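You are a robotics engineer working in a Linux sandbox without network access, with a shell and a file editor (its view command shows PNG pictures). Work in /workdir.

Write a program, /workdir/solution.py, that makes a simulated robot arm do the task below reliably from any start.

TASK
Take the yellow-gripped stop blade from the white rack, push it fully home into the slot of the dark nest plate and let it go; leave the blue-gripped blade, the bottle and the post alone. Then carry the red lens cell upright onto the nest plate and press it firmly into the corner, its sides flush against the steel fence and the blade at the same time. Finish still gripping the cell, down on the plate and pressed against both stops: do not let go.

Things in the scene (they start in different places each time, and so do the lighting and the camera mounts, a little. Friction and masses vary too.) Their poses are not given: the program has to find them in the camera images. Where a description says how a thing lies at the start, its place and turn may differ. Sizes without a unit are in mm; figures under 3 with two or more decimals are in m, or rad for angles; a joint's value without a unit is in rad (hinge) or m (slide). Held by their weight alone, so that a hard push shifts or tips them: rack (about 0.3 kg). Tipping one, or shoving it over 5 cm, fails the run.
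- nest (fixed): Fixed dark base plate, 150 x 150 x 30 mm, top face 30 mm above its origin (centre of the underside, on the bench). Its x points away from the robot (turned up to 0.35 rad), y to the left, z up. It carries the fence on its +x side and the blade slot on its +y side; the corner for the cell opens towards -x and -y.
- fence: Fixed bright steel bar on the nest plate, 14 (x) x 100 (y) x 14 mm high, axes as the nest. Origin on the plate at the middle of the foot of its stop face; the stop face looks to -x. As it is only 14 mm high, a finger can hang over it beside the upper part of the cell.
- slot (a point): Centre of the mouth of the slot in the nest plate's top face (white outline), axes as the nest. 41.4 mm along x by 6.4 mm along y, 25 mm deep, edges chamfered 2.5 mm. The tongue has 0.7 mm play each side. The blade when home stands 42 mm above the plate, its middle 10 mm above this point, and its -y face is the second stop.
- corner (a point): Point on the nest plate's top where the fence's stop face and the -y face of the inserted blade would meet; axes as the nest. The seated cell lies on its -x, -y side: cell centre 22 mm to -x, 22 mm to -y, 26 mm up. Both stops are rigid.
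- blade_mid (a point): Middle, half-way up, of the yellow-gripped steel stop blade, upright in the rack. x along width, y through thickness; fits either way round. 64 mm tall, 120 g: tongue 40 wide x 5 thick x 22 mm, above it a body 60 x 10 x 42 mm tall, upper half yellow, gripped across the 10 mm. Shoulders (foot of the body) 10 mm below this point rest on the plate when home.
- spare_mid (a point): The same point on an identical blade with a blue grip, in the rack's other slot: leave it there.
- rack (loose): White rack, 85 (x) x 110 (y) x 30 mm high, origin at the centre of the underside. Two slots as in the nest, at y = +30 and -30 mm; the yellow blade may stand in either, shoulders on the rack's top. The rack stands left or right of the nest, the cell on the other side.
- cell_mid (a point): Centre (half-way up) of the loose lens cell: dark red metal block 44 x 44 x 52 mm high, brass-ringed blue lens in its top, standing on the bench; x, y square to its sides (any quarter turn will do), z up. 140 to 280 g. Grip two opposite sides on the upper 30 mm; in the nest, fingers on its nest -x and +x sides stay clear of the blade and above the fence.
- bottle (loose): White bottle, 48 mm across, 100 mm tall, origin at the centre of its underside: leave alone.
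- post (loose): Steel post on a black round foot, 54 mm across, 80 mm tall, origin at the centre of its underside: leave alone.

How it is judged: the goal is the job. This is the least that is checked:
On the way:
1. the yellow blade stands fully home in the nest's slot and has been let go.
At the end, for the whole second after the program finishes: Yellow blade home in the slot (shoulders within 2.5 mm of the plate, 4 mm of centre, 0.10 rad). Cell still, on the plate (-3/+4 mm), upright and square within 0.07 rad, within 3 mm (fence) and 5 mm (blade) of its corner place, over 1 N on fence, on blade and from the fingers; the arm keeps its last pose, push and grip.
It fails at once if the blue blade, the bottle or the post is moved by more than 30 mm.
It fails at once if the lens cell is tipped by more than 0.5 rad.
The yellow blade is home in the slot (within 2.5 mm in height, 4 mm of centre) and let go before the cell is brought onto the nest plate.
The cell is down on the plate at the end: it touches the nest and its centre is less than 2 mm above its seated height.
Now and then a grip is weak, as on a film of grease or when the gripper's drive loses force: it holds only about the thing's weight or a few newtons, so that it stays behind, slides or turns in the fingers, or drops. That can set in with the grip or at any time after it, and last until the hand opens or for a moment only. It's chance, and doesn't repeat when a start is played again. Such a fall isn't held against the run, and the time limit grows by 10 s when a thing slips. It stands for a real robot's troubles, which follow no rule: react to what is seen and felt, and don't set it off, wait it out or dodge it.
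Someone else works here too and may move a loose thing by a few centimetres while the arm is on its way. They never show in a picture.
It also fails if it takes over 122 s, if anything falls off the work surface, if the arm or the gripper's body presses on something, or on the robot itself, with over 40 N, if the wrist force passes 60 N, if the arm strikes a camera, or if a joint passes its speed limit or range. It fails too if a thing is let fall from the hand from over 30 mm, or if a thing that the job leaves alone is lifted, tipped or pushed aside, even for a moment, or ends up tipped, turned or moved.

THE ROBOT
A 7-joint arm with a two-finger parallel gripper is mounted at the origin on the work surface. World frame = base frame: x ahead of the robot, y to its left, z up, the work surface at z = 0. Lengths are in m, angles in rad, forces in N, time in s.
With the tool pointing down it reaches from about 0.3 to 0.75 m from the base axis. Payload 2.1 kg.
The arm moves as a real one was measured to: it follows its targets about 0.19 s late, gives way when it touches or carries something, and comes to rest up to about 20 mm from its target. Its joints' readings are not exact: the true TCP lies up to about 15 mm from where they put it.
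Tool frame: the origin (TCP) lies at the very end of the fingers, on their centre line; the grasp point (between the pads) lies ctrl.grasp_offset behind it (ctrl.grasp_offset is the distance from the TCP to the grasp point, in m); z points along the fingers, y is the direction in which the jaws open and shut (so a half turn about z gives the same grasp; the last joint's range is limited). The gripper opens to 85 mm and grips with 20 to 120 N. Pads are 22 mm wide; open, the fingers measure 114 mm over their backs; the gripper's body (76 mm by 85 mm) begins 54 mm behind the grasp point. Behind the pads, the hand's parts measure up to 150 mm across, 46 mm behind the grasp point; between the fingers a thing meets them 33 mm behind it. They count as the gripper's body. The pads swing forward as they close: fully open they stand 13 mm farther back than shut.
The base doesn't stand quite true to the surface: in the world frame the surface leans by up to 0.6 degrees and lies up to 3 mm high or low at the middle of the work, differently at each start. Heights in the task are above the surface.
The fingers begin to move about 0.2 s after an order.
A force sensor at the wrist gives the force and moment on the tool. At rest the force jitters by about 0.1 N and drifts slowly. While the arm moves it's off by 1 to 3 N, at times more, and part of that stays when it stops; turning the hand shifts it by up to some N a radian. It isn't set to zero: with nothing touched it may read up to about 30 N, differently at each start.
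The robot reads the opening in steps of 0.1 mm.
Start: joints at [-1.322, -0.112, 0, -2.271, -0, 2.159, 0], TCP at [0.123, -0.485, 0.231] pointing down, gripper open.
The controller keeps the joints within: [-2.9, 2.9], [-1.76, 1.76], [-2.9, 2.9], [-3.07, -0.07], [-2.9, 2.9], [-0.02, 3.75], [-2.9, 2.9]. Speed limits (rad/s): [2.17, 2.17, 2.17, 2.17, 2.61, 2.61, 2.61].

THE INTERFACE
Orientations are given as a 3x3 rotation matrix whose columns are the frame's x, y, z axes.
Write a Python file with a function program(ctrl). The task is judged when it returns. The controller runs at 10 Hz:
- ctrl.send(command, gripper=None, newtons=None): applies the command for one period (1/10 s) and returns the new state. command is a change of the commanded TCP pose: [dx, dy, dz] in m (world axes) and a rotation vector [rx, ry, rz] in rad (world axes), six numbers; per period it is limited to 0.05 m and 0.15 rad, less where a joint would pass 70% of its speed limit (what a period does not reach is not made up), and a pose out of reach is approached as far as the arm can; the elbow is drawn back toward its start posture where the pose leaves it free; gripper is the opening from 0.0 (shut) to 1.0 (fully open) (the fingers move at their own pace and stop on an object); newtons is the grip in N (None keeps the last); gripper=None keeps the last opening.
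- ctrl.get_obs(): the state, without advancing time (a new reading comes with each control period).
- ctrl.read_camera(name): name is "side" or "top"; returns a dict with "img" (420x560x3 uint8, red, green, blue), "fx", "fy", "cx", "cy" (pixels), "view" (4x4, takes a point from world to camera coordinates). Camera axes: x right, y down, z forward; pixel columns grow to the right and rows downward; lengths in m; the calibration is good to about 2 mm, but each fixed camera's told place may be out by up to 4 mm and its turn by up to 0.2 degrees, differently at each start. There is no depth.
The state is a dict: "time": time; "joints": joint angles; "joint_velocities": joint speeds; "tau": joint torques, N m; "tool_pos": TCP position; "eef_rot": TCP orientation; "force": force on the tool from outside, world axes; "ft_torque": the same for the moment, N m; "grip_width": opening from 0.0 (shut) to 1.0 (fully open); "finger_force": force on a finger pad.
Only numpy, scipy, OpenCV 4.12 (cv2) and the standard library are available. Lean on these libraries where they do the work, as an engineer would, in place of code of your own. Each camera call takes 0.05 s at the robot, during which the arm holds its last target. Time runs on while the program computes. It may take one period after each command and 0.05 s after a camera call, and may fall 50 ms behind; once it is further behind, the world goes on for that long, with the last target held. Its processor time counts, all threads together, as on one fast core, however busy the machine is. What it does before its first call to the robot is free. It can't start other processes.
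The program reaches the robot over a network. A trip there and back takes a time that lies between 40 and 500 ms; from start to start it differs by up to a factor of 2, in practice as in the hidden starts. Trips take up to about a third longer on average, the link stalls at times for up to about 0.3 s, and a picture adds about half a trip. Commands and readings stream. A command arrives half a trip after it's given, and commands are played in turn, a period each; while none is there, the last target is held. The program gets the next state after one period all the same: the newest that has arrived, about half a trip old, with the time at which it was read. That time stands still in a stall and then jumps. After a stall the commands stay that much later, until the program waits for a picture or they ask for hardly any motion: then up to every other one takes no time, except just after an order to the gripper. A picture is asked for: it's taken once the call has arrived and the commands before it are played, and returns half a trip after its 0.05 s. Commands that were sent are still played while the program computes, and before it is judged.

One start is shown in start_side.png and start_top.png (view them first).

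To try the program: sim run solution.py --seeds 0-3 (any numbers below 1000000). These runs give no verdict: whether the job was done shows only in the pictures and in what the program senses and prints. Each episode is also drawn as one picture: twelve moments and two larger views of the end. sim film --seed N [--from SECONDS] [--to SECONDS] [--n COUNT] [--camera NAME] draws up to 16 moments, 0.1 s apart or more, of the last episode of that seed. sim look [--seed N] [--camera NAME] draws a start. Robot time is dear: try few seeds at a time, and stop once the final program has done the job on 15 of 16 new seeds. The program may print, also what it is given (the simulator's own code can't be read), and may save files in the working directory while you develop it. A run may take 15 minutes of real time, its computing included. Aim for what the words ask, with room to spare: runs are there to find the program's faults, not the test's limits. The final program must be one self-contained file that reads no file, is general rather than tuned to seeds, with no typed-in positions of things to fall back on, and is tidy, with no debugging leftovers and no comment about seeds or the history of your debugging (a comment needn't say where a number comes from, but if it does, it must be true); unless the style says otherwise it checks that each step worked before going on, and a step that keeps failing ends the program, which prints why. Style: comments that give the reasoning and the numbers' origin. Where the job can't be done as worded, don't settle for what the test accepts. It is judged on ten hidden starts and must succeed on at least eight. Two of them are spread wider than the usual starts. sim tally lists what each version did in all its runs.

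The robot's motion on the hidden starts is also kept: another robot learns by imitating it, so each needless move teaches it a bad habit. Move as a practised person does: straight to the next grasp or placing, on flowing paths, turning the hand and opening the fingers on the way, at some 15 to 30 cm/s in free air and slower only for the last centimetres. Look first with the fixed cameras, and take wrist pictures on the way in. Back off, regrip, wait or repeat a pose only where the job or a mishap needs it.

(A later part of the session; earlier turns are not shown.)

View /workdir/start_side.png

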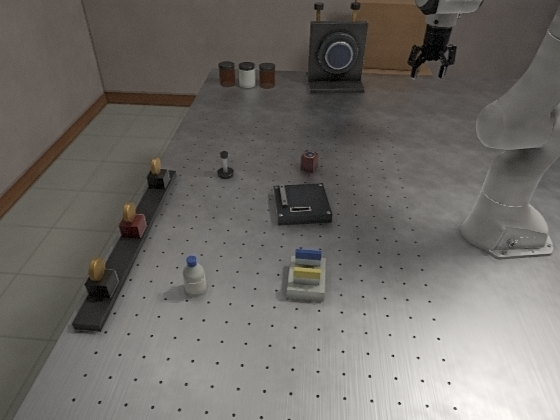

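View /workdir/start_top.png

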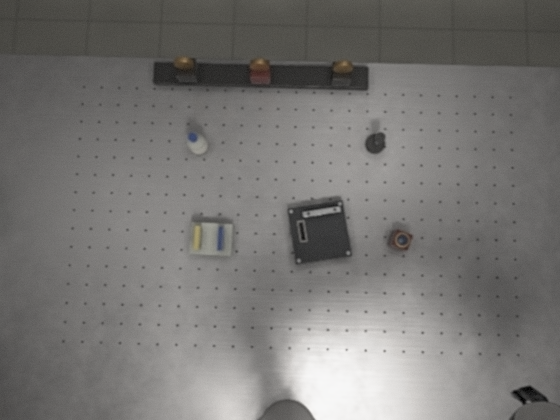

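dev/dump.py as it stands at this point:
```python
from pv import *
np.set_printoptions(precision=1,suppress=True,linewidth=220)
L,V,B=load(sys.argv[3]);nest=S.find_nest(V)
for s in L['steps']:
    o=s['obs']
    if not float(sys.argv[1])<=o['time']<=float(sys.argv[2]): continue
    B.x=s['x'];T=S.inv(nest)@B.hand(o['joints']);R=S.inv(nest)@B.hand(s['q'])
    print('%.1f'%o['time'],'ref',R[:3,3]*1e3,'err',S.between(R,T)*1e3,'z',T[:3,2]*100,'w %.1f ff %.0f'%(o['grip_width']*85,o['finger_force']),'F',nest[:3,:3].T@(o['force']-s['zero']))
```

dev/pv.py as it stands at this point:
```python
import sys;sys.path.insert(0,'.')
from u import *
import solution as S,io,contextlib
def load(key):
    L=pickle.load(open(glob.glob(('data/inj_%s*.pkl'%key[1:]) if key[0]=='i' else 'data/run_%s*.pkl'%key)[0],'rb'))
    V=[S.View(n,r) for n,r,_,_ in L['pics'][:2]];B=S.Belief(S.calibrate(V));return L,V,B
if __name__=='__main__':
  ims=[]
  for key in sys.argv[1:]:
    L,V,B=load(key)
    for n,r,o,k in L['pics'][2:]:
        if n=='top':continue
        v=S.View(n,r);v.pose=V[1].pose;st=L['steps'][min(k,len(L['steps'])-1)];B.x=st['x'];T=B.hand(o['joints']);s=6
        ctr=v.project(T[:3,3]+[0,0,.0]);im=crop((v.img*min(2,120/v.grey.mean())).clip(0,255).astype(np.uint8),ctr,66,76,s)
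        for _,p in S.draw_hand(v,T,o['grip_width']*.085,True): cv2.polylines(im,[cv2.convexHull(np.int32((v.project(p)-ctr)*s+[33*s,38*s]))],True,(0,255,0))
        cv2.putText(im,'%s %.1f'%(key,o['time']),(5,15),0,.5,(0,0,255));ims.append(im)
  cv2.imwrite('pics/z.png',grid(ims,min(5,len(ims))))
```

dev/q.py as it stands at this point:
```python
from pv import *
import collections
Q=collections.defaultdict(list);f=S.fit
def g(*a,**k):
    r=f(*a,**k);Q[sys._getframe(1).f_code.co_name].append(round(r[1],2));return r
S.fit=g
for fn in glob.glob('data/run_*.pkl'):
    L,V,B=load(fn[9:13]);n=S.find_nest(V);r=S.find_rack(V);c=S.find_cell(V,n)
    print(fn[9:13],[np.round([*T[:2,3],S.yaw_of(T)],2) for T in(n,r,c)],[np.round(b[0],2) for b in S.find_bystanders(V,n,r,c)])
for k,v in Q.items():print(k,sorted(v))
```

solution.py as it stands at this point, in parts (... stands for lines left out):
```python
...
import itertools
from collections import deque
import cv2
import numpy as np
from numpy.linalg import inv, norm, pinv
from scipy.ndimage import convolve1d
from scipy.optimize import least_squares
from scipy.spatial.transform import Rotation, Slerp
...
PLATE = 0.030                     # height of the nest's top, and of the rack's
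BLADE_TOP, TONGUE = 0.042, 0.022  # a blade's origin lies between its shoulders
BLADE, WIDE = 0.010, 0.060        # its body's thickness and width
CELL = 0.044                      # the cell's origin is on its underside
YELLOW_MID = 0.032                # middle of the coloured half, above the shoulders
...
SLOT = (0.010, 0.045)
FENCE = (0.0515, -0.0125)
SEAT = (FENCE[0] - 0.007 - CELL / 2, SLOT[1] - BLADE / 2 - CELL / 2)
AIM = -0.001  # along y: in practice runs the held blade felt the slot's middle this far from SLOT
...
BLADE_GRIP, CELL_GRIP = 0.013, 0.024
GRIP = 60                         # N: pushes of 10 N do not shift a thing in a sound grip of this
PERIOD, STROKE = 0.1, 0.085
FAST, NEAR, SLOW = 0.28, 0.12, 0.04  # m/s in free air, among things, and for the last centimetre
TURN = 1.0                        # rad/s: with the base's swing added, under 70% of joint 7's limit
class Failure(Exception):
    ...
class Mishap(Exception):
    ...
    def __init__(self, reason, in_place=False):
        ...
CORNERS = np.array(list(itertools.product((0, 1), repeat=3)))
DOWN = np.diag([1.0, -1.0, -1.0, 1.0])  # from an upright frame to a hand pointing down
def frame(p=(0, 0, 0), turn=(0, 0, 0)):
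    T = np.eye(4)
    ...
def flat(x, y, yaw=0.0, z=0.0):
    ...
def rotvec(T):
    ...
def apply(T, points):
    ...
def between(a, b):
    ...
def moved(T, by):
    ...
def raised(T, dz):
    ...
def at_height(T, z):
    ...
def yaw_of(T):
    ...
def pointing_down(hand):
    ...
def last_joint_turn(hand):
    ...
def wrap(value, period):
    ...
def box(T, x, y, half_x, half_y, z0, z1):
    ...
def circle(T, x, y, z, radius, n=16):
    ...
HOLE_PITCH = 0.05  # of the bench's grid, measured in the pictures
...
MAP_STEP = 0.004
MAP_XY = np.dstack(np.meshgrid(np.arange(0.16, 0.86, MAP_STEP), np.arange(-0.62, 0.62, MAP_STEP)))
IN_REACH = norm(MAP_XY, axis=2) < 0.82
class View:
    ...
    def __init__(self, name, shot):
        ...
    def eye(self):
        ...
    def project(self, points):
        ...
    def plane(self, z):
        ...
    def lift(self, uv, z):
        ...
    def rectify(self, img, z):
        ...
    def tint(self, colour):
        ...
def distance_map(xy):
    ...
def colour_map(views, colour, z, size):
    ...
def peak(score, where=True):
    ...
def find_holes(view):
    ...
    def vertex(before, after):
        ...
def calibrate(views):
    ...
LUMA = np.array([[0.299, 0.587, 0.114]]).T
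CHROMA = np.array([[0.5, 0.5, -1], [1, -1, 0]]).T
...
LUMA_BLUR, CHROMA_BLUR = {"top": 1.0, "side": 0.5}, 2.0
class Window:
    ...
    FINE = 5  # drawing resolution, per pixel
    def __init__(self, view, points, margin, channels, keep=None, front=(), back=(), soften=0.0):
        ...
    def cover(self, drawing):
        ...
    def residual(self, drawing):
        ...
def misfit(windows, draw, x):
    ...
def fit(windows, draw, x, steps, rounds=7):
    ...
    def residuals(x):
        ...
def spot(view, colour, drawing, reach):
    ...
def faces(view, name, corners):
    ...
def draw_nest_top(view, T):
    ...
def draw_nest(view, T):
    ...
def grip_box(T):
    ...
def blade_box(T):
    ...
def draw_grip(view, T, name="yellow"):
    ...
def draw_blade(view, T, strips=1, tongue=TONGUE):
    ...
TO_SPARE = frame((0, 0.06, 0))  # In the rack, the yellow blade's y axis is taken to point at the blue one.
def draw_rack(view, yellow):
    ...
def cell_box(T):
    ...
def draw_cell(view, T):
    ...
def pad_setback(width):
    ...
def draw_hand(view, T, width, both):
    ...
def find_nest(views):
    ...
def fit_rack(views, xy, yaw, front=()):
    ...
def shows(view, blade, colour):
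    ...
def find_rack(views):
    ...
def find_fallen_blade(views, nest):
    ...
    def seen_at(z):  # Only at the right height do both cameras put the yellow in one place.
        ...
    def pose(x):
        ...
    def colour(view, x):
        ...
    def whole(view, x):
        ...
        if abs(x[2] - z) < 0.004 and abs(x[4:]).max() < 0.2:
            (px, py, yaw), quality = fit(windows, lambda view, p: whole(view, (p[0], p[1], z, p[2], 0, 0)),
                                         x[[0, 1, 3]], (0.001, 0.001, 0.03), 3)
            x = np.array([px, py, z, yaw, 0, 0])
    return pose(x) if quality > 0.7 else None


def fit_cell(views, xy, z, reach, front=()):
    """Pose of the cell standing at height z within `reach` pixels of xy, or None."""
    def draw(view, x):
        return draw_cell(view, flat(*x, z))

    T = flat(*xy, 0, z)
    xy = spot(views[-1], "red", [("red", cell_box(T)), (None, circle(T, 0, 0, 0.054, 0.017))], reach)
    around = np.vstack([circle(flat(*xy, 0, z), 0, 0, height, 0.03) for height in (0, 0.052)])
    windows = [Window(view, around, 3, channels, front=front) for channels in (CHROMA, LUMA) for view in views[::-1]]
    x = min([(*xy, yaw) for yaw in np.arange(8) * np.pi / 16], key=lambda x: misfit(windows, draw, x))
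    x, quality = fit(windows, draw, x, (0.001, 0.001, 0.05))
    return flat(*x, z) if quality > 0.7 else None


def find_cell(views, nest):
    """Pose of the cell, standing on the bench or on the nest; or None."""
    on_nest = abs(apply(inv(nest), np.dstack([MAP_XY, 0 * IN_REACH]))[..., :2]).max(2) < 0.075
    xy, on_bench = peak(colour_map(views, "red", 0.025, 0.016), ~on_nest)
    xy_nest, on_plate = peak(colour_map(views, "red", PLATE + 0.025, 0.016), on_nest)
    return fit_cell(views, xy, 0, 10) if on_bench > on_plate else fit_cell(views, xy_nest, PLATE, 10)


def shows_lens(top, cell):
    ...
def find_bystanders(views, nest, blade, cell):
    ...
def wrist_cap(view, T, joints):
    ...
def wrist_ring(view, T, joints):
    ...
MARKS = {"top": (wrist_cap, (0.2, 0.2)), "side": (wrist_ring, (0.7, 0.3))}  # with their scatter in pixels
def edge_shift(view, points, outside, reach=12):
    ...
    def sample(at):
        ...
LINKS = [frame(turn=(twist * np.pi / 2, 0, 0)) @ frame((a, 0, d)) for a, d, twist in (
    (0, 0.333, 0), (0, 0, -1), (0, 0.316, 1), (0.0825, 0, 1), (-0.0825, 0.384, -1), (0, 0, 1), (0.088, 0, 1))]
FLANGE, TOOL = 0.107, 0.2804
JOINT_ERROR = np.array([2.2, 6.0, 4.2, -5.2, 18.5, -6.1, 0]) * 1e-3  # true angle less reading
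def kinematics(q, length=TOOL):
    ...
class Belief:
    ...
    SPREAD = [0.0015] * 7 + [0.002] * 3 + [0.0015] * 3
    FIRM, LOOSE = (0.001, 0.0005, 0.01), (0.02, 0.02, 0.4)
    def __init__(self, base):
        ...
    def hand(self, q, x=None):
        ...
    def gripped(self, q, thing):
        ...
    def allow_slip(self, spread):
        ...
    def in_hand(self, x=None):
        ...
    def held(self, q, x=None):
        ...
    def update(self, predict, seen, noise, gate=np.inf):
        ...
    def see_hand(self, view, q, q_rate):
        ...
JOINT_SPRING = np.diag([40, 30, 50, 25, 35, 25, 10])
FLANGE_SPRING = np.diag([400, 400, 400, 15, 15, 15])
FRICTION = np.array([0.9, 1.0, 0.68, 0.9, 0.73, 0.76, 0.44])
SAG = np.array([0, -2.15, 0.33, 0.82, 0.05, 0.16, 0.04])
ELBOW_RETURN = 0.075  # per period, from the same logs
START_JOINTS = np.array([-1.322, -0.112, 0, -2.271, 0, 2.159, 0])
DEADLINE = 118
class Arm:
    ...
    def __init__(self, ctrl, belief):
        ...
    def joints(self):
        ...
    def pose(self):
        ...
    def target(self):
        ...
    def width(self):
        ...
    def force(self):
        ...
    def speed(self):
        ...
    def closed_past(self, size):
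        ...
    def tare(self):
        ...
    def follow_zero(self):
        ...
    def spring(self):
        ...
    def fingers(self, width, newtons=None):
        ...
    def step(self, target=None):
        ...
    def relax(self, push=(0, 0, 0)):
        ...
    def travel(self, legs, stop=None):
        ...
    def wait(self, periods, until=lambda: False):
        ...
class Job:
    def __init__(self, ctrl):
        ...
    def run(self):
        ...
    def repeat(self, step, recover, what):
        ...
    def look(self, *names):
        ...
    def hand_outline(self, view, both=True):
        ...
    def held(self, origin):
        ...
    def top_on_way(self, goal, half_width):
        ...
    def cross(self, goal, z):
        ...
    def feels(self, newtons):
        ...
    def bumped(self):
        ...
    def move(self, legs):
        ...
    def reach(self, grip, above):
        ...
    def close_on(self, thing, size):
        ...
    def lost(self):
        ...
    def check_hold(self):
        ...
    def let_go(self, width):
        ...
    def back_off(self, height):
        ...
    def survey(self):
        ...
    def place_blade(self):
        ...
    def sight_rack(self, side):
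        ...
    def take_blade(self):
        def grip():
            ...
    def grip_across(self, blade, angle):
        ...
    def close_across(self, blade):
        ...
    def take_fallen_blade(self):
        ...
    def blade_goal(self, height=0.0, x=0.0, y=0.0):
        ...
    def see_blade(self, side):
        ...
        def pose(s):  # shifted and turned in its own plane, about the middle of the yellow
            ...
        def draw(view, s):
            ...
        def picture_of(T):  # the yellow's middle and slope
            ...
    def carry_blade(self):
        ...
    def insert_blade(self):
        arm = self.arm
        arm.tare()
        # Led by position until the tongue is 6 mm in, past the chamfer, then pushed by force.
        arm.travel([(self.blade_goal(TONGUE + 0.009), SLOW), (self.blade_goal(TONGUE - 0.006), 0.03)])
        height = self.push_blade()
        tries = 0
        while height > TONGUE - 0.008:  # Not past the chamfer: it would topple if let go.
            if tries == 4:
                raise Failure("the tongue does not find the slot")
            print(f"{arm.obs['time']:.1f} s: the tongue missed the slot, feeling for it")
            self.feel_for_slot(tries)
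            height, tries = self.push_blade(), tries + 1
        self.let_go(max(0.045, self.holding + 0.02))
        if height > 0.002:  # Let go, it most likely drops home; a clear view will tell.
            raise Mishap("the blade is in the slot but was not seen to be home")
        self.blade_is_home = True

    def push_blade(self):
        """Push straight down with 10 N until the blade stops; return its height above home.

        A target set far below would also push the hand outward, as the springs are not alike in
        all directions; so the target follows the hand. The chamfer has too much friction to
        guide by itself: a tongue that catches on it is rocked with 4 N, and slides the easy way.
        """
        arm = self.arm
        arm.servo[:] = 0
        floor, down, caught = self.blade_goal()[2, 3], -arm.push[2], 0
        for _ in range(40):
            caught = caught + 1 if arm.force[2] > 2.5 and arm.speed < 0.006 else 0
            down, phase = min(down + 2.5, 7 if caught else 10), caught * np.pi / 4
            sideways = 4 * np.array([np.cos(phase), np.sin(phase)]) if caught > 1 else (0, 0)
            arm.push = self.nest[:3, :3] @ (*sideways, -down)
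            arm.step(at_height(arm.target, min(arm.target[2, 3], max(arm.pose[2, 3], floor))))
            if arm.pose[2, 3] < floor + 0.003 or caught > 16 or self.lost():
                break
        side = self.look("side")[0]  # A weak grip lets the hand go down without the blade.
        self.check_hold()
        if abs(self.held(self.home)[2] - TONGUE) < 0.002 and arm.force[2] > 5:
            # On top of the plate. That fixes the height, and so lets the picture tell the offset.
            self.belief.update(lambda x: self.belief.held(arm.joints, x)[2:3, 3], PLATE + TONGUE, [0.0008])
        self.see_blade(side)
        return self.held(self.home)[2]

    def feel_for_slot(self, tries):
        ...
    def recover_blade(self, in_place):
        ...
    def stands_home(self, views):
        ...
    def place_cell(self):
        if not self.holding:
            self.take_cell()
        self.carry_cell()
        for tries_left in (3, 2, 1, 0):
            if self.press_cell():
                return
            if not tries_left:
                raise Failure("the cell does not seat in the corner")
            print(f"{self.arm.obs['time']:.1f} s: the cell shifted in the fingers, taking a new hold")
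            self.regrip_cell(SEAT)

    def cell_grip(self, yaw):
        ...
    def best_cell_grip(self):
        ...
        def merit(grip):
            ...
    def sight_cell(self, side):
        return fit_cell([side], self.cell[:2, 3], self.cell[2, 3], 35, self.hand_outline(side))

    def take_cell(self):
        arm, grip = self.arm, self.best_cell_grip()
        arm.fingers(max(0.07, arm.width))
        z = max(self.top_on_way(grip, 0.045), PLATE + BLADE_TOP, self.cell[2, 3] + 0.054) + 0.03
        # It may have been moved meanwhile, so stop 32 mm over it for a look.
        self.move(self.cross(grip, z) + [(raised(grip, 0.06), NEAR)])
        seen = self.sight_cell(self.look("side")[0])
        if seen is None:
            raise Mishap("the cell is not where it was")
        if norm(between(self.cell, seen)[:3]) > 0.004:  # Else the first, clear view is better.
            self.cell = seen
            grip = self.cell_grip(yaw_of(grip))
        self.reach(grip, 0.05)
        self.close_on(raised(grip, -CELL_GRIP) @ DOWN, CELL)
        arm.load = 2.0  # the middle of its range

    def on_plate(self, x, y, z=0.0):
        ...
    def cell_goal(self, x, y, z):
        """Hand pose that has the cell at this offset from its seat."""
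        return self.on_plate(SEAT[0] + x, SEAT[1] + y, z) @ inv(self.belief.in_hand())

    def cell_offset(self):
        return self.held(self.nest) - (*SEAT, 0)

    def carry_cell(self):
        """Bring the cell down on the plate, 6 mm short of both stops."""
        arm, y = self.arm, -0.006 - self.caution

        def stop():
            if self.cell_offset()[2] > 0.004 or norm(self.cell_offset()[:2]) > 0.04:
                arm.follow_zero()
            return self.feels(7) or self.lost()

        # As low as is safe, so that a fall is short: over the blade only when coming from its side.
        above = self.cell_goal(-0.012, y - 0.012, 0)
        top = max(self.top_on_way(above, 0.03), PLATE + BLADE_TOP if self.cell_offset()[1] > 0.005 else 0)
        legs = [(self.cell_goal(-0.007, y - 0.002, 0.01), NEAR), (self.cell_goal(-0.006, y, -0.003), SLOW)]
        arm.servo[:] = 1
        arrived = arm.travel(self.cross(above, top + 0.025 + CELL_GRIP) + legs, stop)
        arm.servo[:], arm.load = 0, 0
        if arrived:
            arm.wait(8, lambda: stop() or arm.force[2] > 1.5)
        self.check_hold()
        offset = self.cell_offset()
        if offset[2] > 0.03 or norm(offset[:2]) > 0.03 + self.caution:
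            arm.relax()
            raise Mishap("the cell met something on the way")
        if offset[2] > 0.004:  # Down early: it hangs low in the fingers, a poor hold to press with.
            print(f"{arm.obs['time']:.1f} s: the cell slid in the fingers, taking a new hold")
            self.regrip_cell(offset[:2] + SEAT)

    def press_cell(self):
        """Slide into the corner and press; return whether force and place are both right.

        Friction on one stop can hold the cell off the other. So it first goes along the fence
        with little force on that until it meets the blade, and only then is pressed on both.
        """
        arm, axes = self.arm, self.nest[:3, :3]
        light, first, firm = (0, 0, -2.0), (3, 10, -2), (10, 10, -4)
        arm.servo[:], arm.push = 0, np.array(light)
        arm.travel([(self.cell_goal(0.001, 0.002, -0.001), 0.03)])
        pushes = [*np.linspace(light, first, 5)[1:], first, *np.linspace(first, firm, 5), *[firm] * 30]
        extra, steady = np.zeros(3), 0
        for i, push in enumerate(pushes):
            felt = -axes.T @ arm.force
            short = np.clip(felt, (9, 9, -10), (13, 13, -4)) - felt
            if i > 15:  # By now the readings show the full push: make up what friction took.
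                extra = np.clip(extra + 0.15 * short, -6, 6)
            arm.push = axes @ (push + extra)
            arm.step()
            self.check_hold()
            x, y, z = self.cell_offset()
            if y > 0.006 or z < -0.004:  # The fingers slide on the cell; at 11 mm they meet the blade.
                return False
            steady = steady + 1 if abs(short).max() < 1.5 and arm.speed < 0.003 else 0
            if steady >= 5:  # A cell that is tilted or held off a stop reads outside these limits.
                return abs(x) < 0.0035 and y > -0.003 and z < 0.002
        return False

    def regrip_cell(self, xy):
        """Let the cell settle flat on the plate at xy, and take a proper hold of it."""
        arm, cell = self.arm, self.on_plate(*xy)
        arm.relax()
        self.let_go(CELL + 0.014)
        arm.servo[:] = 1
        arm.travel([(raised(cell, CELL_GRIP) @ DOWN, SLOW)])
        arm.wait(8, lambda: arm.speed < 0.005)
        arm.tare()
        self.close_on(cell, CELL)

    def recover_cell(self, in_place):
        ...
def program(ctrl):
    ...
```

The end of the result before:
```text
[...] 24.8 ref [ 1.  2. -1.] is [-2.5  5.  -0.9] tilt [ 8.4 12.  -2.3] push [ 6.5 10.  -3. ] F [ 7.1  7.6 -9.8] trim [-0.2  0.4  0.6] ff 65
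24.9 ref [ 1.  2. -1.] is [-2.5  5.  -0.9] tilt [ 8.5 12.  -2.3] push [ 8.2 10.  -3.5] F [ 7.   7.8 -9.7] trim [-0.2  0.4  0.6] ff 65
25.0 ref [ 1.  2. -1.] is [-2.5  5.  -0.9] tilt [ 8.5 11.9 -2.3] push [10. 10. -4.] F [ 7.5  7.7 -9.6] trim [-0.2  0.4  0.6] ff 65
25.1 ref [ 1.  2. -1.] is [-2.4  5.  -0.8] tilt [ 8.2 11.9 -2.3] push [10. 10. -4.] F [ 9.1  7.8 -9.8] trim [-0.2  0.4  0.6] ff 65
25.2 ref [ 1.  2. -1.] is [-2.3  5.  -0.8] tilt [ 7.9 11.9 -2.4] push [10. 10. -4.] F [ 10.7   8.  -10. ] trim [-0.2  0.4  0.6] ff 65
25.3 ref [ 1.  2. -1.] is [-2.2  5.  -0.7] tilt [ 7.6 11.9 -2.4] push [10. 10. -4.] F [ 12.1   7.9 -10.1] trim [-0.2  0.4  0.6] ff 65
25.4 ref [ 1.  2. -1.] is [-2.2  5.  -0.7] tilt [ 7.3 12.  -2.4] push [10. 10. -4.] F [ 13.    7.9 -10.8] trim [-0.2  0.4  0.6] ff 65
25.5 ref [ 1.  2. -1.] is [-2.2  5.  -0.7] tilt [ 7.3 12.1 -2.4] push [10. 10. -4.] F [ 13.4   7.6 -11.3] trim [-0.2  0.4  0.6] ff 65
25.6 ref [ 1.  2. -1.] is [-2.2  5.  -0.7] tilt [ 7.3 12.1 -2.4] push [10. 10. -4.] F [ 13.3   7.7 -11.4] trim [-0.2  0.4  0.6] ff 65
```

```bash
cd /workdir && python3 dev/dump.py 18.4 20.4 822a | cut -c1-170; python3 dev/dump.py 22 23 822a | cut -c1-170;python3 dev/dump.py 27.4 28 822a | cut -c1-170;  python3 dev/dump.py 18.8 19.8 ac48 | cut -c1-170; python3 dev/pv.py 822a ac48; sim film --seed 214 --from 18.5 --to 28 --n 4
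```

View /workdir/pics/z.png

```text
18.5 ref [ 30.4 152.5  -6. ] err [-1.1 -0.2  1.2  1.1  2.4  1.5] z [  -0.2    0.1 -100. ] w 70.0 ff 0 F [ 0.5  0.4 -0.4]
18.6 ref [ 30.4 152.5  -6. ] err [-0.9 -0.  -0.2  1.1  3.8  1.5] z [  -0.4    0.1 -100. ] w 70.0 ff 0 F [ 0.3 -0.  -0. ]
18.6 ref [ 30.4 152.5  -6. ] err [-0.5  0.1 -0.3  1.1  3.7  1.5] z [  -0.4    0.1 -100. ] w 70.0 ff 0 F [0.3 0.2 0.1]
18.7 ref [ 30.4 152.5  -6. ] err [-0.1  0.2 -0.1  1.3  3.   1.4] z [  -0.3    0.1 -100. ] w 70.0 ff 0 F [0.3 0.2 0.1]
18.8 ref [ 30.4 152.5  -6. ] err [0.3 0.3 0.2 1.5 2.3 1.4] z [  -0.2    0.2 -100. ] w 66.5 ff 0 F [ 0.3  0.2 -0.1]
19.0 ref [ 30.4 152.5  -6. ] err [1.1 0.4 0.8 2.  0.8 1.1] z [  -0.1    0.2 -100. ] w 46.0 ff 58 F [ 1.1  1.2 -2.5]
19.1 ref [ 30.4 152.5  -5. ] err [ 1.7  0.7  0.1  2.2 -0.2  1.3] z [   0.     0.2 -100. ] w 46.0 ff 56 F [ 0.1  0.4 -2.4]
19.1 ref [ 30.4 152.5  -0.4] err [ 1.7  0.6 -4.7  1.9  0.2  1.4] z [  -0.     0.2 -100. ] w 46.0 ff 57 F [-0.3  0.5  1. ]
19.3 ref [ 30.4 152.5  10.1] err [  1.7   0.6 -15.3   1.3   0.    1.7] z [  -0.     0.1 -100. ] w 46.0 ff 57 F [-0.3  0.2  2.2]
19.4 ref [ 30.3 152.3  27. ] err [  1.7   0.8 -32.2   1.1   0.   -0.5] z [  -0.     0.1 -100. ] w 46.0 ff 57 F [-0.7  0.1  2.3]
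19.5 ref [ 30.2 151.3  47.6] err [  1.9   1.9 -52.7   0.9  -0.3 -11.3] z [   0.     0.1 -100. ] w 46.0 ff 56 F [ 0.5  0.3 -2.9]
19.6 ref [ 29.8 148.4  66.8] err [  1.7   4.5 -71.5  -0.1   1.7 -39.3] z [  -0.2   -0.  -100. ] w 46.0 ff 56 F [ 0.3 -0.  -3.1]
19.7 ref [ 29.1 143.2  80.6] err [  1.7   9.5 -82.   -1.1   5.2 -91. ] z [  -0.5   -0.1 -100. ] w 46.0 ff 56 F [ 0.2 -0.3 -3. ]
19.8 ref [ 28.1 135.7  87.9] err [   2.1   16.8  -81.1   -1.6    9.1 -164.6] z [  -0.9   -0.1 -100. ] w 46.0 ff 56 F [ 0.7 -0.4 -3. ]
19.9 ref [ 26.9 126.4  90.5] err [   3.1   25.4  -70.5   -1.9   12.  -251. ] z [  -1.2   -0.  -100. ] w 46.0 ff 56 F [ 0.   0.8 -2.2]
20.0 ref [ 25.6 116.4  91. ] err [   4.5   34.   -54.9   -2.5   12.5 -337.9] z [  -1.3   -0.  -100. ] w 46.0 ff 56 F [ 0.2 -0.2 -1.4]
20.1 ref [ 24.3 106.2  91. ] err [   6.2   40.   -28.3   -2.9    8.7 -399.5] z [  -0.9   -0.1 -100. ] w 46.0 ff 56 F [-0.7 -0.5 -0.1]
20.2 ref [22.9 96.  91. ] err [   8.    44.3   -9.1   -1.2    3.1 -439.7] z [  -0.3   -0.1 -100. ] w 46.0 ff 56 F [ 0.7 -0.2  0.9]
20.3 ref [21.6 85.8 91. ] err [   8.8   47.6    0.7    0.6   -1.6 -470.6] z [   0.2    0.  -100. ] w 46.0 ff 56 F [-0.4  0.8 -0.2]
20.4 ref [20.3 75.6 91. ] err [   9.3   50.8    3.9    1.9   -6.  -505.1] z [   0.6    0.  -100. ] w 46.0 ff 56 F [ 0.2 -0.1  0.3]
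22.1 ref [16.5 13.  22.2] err [-6.2 -3.9 21.2  0.8  1.  -8. ] z [  -0.1    0.  -100. ] w 46.0 ff 56 F [ 0.4  0.1 -0.8]
22.2 ref [16.5 13.1 21.9] err [-6.4 -2.2 13.1  0.2  2.9 -6.9] z [  -0.3   -0.  -100. ] w 46.0 ff 56 F [-0.5  0.  -1. ]
22.3 ref [16.5 13.1 21.8] err [-6.3 -0.7  6.  -0.4  5.4 -5.9] z [  -0.5   -0.1 -100. ] w 46.0 ff 56 F [-0.2  0.7 -0.8]
22.4 ref [16.5 13.1 21.8] err [-5.3 -0.2  3.  -1.1  6.6 -4.6] z [  -0.7   -0.2 -100. ] w 46.0 ff 59 F [-6.  -1.5 20.1]
22.5 ref [16.6 13.2 21.8] err [-2.2 -0.3  3.5 -1.5  3.2 -4.4] z [  -0.3   -0.2 -100. ] w 46.0 ff 56 F [0.1 0.3 0.8]
22.6 ref [16.9 13.5 21.9] err [-1.6 -0.8  3.3 -1.5  2.6 -4.5] z [  -0.3   -0.2 -100. ] w 46.0 ff 57 F [-0.   0.2  1.4]
22.7 ref [17.6 14.4 22.1] err [-2.1 -1.6  3.  -1.2  2.5 -4.6] z [  -0.3   -0.2 -100. ] w 46.0 ff 57 F [-0.5 -0.   2.8]
22.7 ref [18.8 15.7 22.5] err [-3.3 -2.9  2.6 -1.   2.5 -4.7] z [  -0.3   -0.2 -100. ] w 46.0 ff 57 F [-0.5 -0.1  3.1]
22.9 ref [20.3 17.4 22.9] err [-4.8 -4.7  2.1 -0.3  2.8 -5.3] z [  -0.3   -0.1 -100. ] w 46.0 ff 57 F [-0.8 -0.   6.4]
23.0 ref [21.7 19.  23.3] err [-6.2 -6.3  1.7 -0.1  2.8 -5.5] z [  -0.3   -0.1 -100. ] w 46.0 ff 57 F [-1.  -0.   7.2]
27.5 ref [22.5 18.  24. ] err [-1.8  0.1  0.7  0.5  5.3  0. ] z [  -0.5    0.  -100. ] w 58.0 ff 0 F [-0.1  0.  -0.1]
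27.6 ref [22.5 18.  24. ] err [-1.8  0.2  0.7  0.5  5.3  0.2] z [  -0.5    0.  -100. ] w 52.2 ff 1 F [-0.7  0.4  0. ]
27.7 ref [22.5 18.  24. ] err [-2.1  0.3  1.5  0.6  6.2  0.5] z [  -0.6    0.1 -100. ] w 42.8 ff 64 F [-2.6  0.3 -2.1]
27.8 ref [22.5 18.1 24. ] err [-2.2  0.1  1.   0.6  6.5  0.3] z [  -0.7    0.1 -100. ] w 42.8 ff 65 F [-3.9  0.3  6.2]
27.9 ref [22.7 18.4 24.1] err [-2.3 -0.2  0.9  0.5  6.5  0.2] z [  -0.7    0.1 -100. ] w 42.8 ff 65 F [-3.9  0.2  5.1]
28.0 ref [22.9 18.9 24.2] err [-2.5 -0.7  0.8  0.4  6.5  0.2] z [  -0.7    0.1 -100. ] w 42.8 ff 65 F [-3.9  0.2  5. ]
18.8 ref [ 17.7 135.8  -6. ] err [ 0.1 -0.2 -1.1  1.5  2.5 -0.9] z [  -0.3    0.2 -100. ] w 70.0 ff 0 F [ 0.1 -0.1  0.3]
18.9 ref [ 17.7 135.8  -6. ] err [ 0.4  0.1 -0.9  1.9  2.1 -0.9] z [  -0.2    0.2 -100. ] w 70.0 ff 0 F [ 0.  -0.1  0.5]
19.0 ref [ 17.7 135.8  -6. ] err [ 0.4  0.2 -0.9  2.   2.1 -0.8] z [  -0.2    0.2 -100. ] w 66.5 ff 0 F [0.1 0.1 0.4]
19.1 ref [ 17.7 135.8  -6. ] err [ 0.4  0.3 -1.   1.8  2.3 -0.7] z [  -0.2    0.2 -100. ] w 52.1 ff 0 F [-0.1  0.1  0.5]
19.2 ref [ 17.7 135.8  -6. ] err [ 1.7  0.7  0.6  2.9 -0.9 -1. ] z [   0.1    0.3 -100. ] w 44.8 ff 59 F [ 0.5 -0.   0.1]
19.3 ref [ 17.7 135.8  -5. ] err [ 1.7  0.7 -0.5  2.8 -0.8 -0.8] z [   0.1    0.3 -100. ] w 44.8 ff 59 F [-0.2 -0.3 -1.4]
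19.4 ref [ 17.7 135.8  -0.4] err [ 1.7  0.5 -5.3  2.2 -0.5 -0.8] z [   0.1    0.2 -100. ] w 44.8 ff 59 F [ 0.1 -0.  -0.8]
19.5 ref [ 17.7 135.8  10. ] err [  1.6   0.4 -15.9   2.   -0.4  -0.7] z [   0.     0.2 -100. ] w 44.8 ff 59 F [ 0.2 -0.2 -0.5]
19.6 ref [ 17.6 135.2  27. ] err [  1.6   1.  -32.9   1.9  -0.3  -1.7] z [   0.     0.2 -100. ] w 44.8 ff 59 F [ 0.1 -0.1 -0.4]
19.7 ref [ 17.5 132.3  47.6] err [  1.9   3.8 -53.3   1.1  -0.8  -6.9] z [   0.1    0.1 -100. ] w 44.8 ff 59 F [-0.  -0.2 -0.5]
19.8 ref [ 17.1 124.6  66.8] err [  2.3  11.5 -71.5   0.7  -0.7 -21.4] z [   0.1    0.1 -100. ] w 44.8 ff 59 F [ 0.1  0.1 -0.8]
picture: /workdir/pics/part_4_214.png
```

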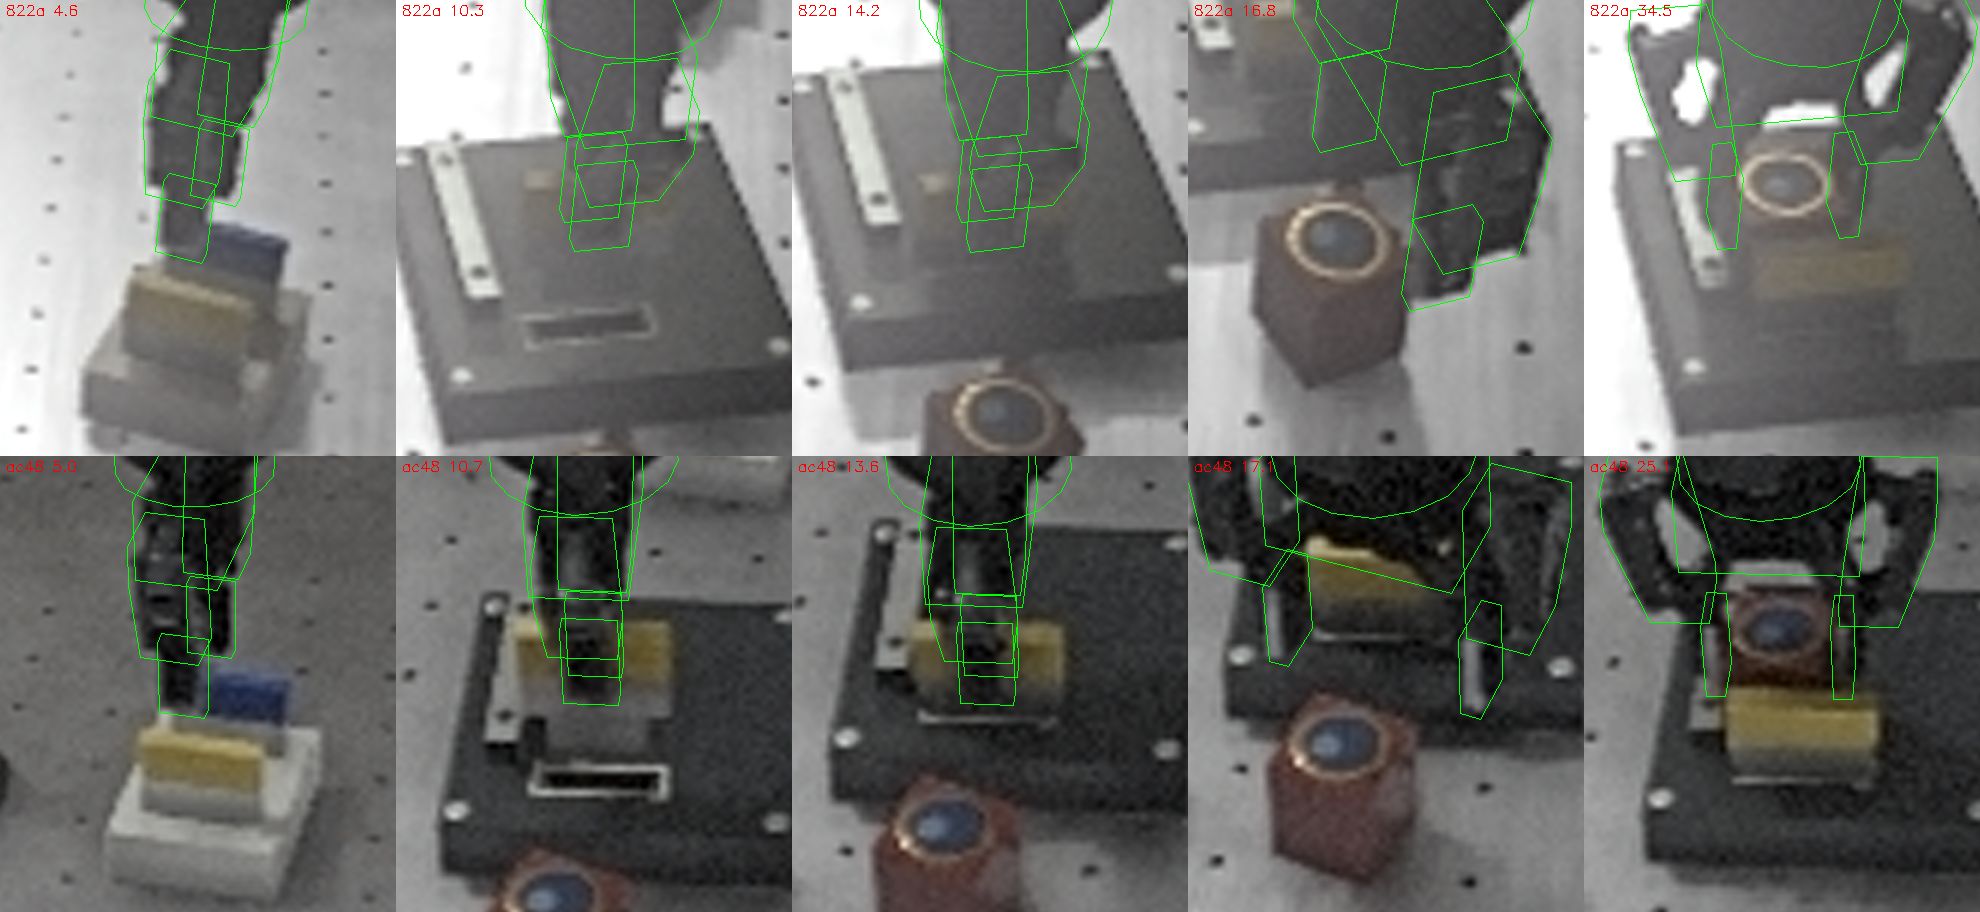

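```bash
cd /workdir && cat > dev/r2.py <<'E'
from pv import *
np.set_printoptions(precision=3)
ims=[]
for fn in sorted(glob.glob('data/run_*')):
    key=fn[9:13];L,V,B=load(key);nest=S.find_nest(V);c0=S.find_cell(V,nest)
    P=[(r,o,k) for n,r,o,k in L['pics'][2:] if n=='side' and o['grip_width']>.7 and k<len(L['steps'])]
    if not P: continue
    r,o,k=P[0];v=S.View('side',r);v.pose=V[1].pose;B.x=L['steps'][k]['x']
    fr=S.draw_hand(v,B.hand(o['joints']),o['grip_width']*.085,True)
    c=S.fit_cell([v],c0[:2,3],0,35,fr) if S.fit_cell.__code__.co_argcount==5 else S.fit_cell([v],nest,c0[:2,3],0,35,fr)
    c1=S.fit_cell([V[1]],c0[:2,3],0,35) if S.fit_cell.__code__.co_argcount==5 else S.fit_cell([V[1]],nest,c0[:2,3],0,35)
    w=[s['obs']['grip_width']*85 for s in L['steps'][k:] if s['obs']['finger_force']>50][:1]
    dy=lambda c:S.wrap(S.yaw_of(c)-S.yaw_of(c0),np.pi/2)
    print(key,'shift',((c-c0)[:2,3]*1e3).round(1),'dyaw %.3f'%dy(c),' first side only %.3f'%dy(c1),np.round(w,1))
    if np.linalg.norm((c-c0)[:2,3])>.004:
        ctr=v.project(S.apply(c,(0,0,.025)));s=8;im=crop((v.img*min(2,120/v.grey.mean())).clip(0,255).astype(np.uint8),ctr,50,50,s)
        for _,p in S.faces(v,'c',S.cell_box(c)): cv2.polylines(im,[cv2.convexHull(np.int32((v.project(p)-ctr)*s+25*s))],True,(0,255,0))
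        cv2.putText(im,key,(5,15),0,.5,(0,0,255));ims.append(im)
cv2.imwrite('pics/z.png',grid(ims,5))
E
python3 dev/r2.py
```

View /workdir/pics/z.png

```text
0c1d shift [-12.6  21.6] dyaw 0.005  first side only -0.004 [42.7]
11b8 shift [-19.9 -11. ] dyaw -0.017  first side only -0.022 [42.8]
1467 shift [0.2 0.2] dyaw 0.003  first side only 0.001 [42.7]
1e88 shift [-24.4   8.1] dyaw -0.011  first side only -0.002 [43.5]
1ee4 shift [0.5 0.2] dyaw -0.011  first side only -0.185 [42.8]
3e14 shift [0.2 1. ] dyaw -0.002  first side only -0.001 [42.9]
414d shift [-0.  -1.3] dyaw -0.023  first side only -0.001 [42.8]
4559 shift [ 9.6 13.5] dyaw -0.025  first side only 0.006 [42.8]
4783 shift [ -0.1 -17.3] dyaw -0.033  first side only -0.218 [42.8]
57fd shift [-0.   0.2] dyaw -0.009  first side only -0.005 [42.9]
747f shift [13.6 10.8] dyaw -0.012  first side only -0.017 [42.7]
751e shift [-0.   0.2] dyaw 0.001  first side only -0.002 [42.9]
7be7 shift [-17.7 -26.6] dyaw -0.024  first side only -0.004 [42.8]
822a shift [ 14.  -18.9] dyaw -0.085  first side only -0.047 [46.]
82c8 shift [16.4 -8.6] dyaw 0.002  first side only -0.001 [42.7]
989e shift [0.1 0.3] dyaw 0.005  first side only -0.001 [42.8]
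9baa shift [-0.1  0.4] dyaw 0.016  first side only 0.004 [42.9]
a223 shift [0.  0.4] dyaw 0.005  first side only 0.007 [42.9]
ac48 shift [16.2  2.3] dyaw 0.055  first side only 0.022 [44.8]
cba1 shift [-0.2  0.6] dyaw -0.015  first side only -0.004 [42.5]
ef5b shift [-0.3 -1.5] dyaw -0.009  first side only -0.001 [42.8]
```

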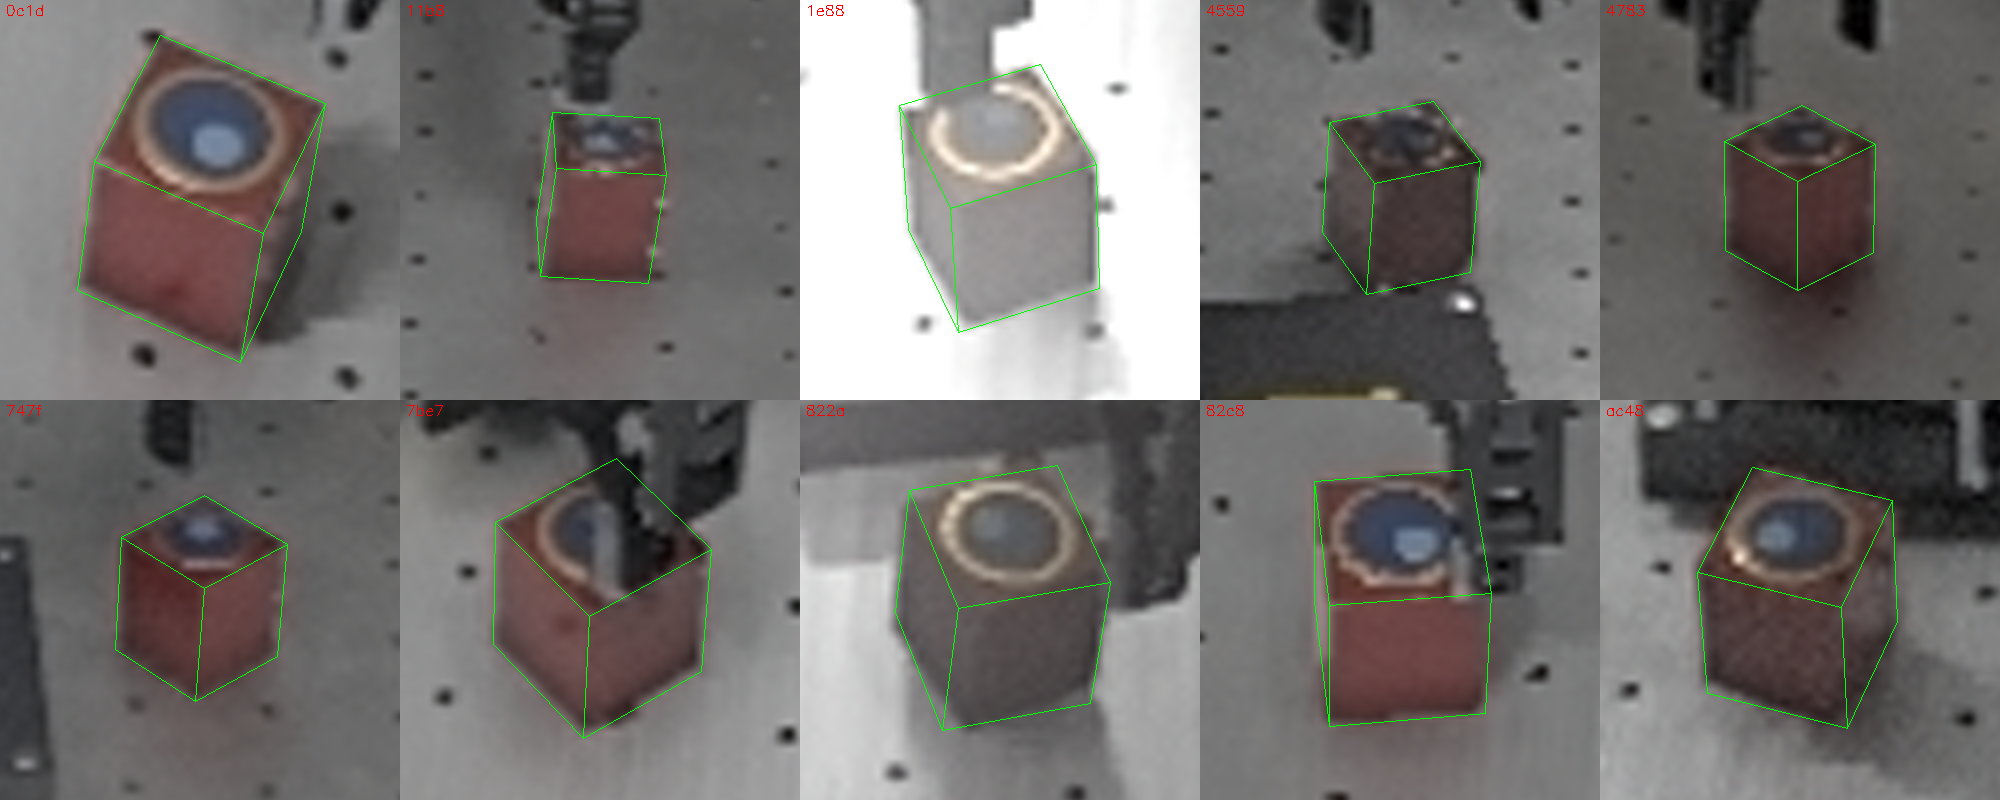

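```bash
cd /workdir && cp solution.py dev/v3.py && python3 - <<'E'
s=open('solution.py').read()
def R(a,b):
    global s
    assert s.count(a)==1,a
    s=s.replace(a,b)
R('def fit_cell(views, xy, z, reach, front=()):','def fit_cell(views, nest, xy, z, reach, front=()):')
R('''    windows = [Window(view, around, 3, channels, front=front) for channels in (CHROMA, LUMA) for view in views[::-1]]
''','''    windows = [Window(view, around, 3, CHROMA, front=front) for view in views[::-1]]
    windows += [Window(view, around, 3, LUMA, front=front, back=draw_nest(view, nest)) for view in views]
''')
R('''    return fit_cell(views, xy, 0, 10) if on_bench > on_plate else fit_cell(views, xy_nest, PLATE, 10)
''','''    place = (xy, 0) if on_bench > on_plate else (xy_nest, PLATE)
    return fit_cell(views, nest, *place, 10)
''')
R('fit_cell([side], self.cell[:2, 3]','fit_cell([side], self.nest, self.cell[:2, 3]')
R('''            self.cell = seen
            grip = self.cell_grip(yaw_of(grip))
''','''            self.cell[:3, 3] = seen[:3, 3]  # One camera tells its turn too poorly; the fingers check that.
            grip = self.cell_grip(yaw_of(grip))
''')
R('''        if offset[2] > 0.004:  # Down early: it hangs low in the fingers, a poor hold to press with.
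            print(f"{arm.obs['time']:.1f} s: the cell slid in the fingers, taking a new hold")
            self.regrip_cell(offset[:2] + SEAT)
''','''        if offset[2] > 0.004 or self.cell_is_skewed():  # Down early means that it hangs low.
            self.regrip_cell(offset[1])
''')
R('''    def carry_cell(self):''','''    def cell_is_skewed(self):
        """The pads' friction can hold the cell askew: 1 mm more opening is up to 0.045 rad."""
        flex = 2e-5 * self.arm.obs["finger_force"]  # A square grip reads 42.8 mm at 64 N.
        return self.arm.width + flex > CELL + 0.001

    def carry_cell(self):''')
R('''            print(f"{self.arm.obs['time']:.1f} s: the cell shifted in the fingers, taking a new hold")
            self.regrip_cell(SEAT)
''','''            self.regrip_cell(0)
''')
R('''    def regrip_cell(self, xy):
        """Let the cell settle flat on the plate at xy, and take a proper hold of it."""
        arm, cell = self.arm, self.on_plate(*xy)
''','''    def regrip_cell(self, y):
        """Let the cell settle, y from its seat, and hold it anew; a pad squares it on the fence."""
        arm, cell = self.arm, self.on_plate(SEAT[0], SEAT[1] + y)
        print(f"{arm.obs['time']:.1f} s: the cell sits badly in the fingers, taking a new hold")
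''')
R("if y > 0.006 or z < -0.004:","if y > 0.008 or z < -0.004:")
R("return abs(x) < 0.0035 and y > -0.003 and z < 0.002","return abs(x) < 0.0045 and y > -0.003 and z < 0.002 and not self.cell_is_skewed()")
R("        for _ in range(40):\n            caught","        for _ in range(60):\n            caught")
R("        if height > 0.002:  # Let go","        if not -0.003 < height < 0.002:  # Let go")
open('solution.py','w').write(s)
E
python3 dev/r2.py; cat > dev/r3.py <<'E'
from pv import *
import importlib.util as iu
sp=iu.spec_from_file_location('o','dev/v3.py');O=iu.module_from_spec(sp);sp.loader.exec_module(O)
for fn in sorted(glob.glob('data/cap*')):
    d=pickle.load(open(fn,'rb'));V=[S.View(n,d[n+'0']) for n in('top','side')];S.calibrate(V);n=S.find_nest(V)
    a=O.find_cell(V,n);b=S.find_cell(V,n);t=S.fit_cell(V[:1],n,b[:2,3],0,10);s=S.fit_cell(V[1:],n,b[:2,3],0,10)
    print(fn[9:13],*['%6.3f'%S.wrap(S.yaw_of(x)-S.yaw_of(b),np.pi/2) for x in(a,t,s)],(a-b)[:2,3]*1e3,(t-b)[:2,3]*1e3)
E
python3 dev/r3.py
```

```text
0c1d shift [-12.6  21.6] dyaw 0.005  first side only -0.004 [42.7]
11b8 shift [-19.9 -11. ] dyaw -0.017  first side only -0.022 [42.8]
1467 shift [0.2 0.2] dyaw 0.003  first side only 0.001 [42.7]
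1e88 shift [-24.4   8.1] dyaw -0.011  first side only -0.002 [43.5]
1ee4 shift [0.5 0.2] dyaw -0.011  first side only -0.185 [42.8]
3e14 shift [0.2 1. ] dyaw -0.002  first side only -0.001 [42.9]
414d shift [-0.  -1.3] dyaw -0.023  first side only -0.001 [42.8]
4559 shift [ 9.9 13.2] dyaw -0.040  first side only -0.000 [42.8]
4783 shift [ -0.1 -17.3] dyaw -0.033  first side only -0.218 [42.8]
57fd shift [-0.   0.2] dyaw -0.009  first side only -0.005 [42.9]
747f shift [13.6 10.8] dyaw -0.012  first side only -0.017 [42.7]
751e shift [-0.   0.2] dyaw 0.001  first side only -0.002 [42.9]
7be7 shift [-17.7 -26.6] dyaw -0.024  first side only -0.004 [42.8]
822a shift [ 14.1 -19.1] dyaw -0.059  first side only -0.047 [46.]
82c8 shift [16.4 -8.6] dyaw 0.002  first side only -0.001 [42.7]
989e shift [0.1 0.3] dyaw 0.005  first side only -0.001 [42.8]
9baa shift [-0.1  0.4] dyaw 0.016  first side only 0.004 [42.9]
a223 shift [0.  0.4] dyaw 0.005  first side only 0.007 [42.9]
ac48 shift [16.1  2.1] dyaw 0.006  first side only 0.014 [44.8]
cba1 shift [-0.2  0.6] dyaw -0.015  first side only -0.004 [42.5]
ef5b shift [-0.3 -1.5] dyaw -0.009  first side only -0.001 [42.8]
0205  0.003  0.024 -0.026 [ 0.02 -0.  ] [-0.22 -0.38]
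0292 -0.000 -0.009  0.005 [0. 0.] [ 0.31 -1.1 ]
12e0  0.000  0.025 -0.018 [0. 0.] [-0.02 -0.06]
134a -0.000 -0.028  0.022 [0. 0.] [-0.14 -0.31]
1566 -0.000 -0.035  0.001 [0. 0.] [-0.24 -1.33]
1ab3  0.000 -0.029  0.002 [0. 0.] [0.22 0.07]
1ec8 -0.000 -0.000  0.003 [0. 0.] [-0.14 -0.38]
2485  0.000  0.027  0.001 [0. 0.] [-0.38 -0.16]
28b7 -0.000  0.003  0.002 [0. 0.] [ 0.1  -1.18]
3202  0.000  0.011 -0.000 [0. 0.] [ 0.05 -1.56]
383a  0.000 -0.000  0.004 [0. 0.] [-0.14 -0.05]
3871  0.000 -0.067  0.004 [0. 0.] [ 0.32 -0.87]
3e35  0.000  0.014 -0.000 [0. 0.] [-0.17 -1.32]
43fd -0.000 -0.005  0.002 [0. 0.] [-0.2  -0.14]
495c -0.000 -0.020  0.030 [0. 0.] [-0.02 -0.14]
50dd -0.000 -0.020 -0.005 [ 0. -0.] [ 0.2  -1.61]
52b8  0.000  0.037 -0.009 [0. 0.] [-0.18 -0.13]
5c79  0.000 -0.023  0.005 [0. 0.] [-0.35 -1.51]
5deb  0.000 -0.035 -0.001 [0. 0.] [ 0.52 -0.5 ]
608f -0.000 -0.031  0.001 [0. 0.] [ 0.35 -0.36]
7429 -0.000  0.001  0.001 [ 0. -0.] [-0.62 -1.18]
747f  0.000 -0.001 -0.017 [0. 0.] [ 0.29 -0.4 ]
822a  0.000  0.104 -0.047 [0. 0.] [ 0.22 -0.83]
8934  0.000  0.052 -0.011 [0. 0.] [-0.54 -1.03]
989e  0.000 -0.010 -0.001 [0. 0.] [-0.17 -1.07]
9ca2  0.000  0.019 -0.004 [0. 0.] [-0.13 -0.38]
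ac48  0.034 -0.031  0.014 [ 0.01 -0.  ] [ 0.23 -0.44]
d201 -0.000  0.008 -0.004 [0. 0.] [-0.06 -1.49]
d446 -0.000 -0.001  0.000 [0. 0.] [-0.01 -0.2 ]
e6df -0.000 -0.045 -0.001 [0. 0.] [ 0.28 -0.17]
f202 -0.000  0.012 -0.000 [0. 0.] [-0.16 -1.27]
f2c2  0.000 -0.036 -0.001 [0. 0.] [ 0.05 -0.53]
```

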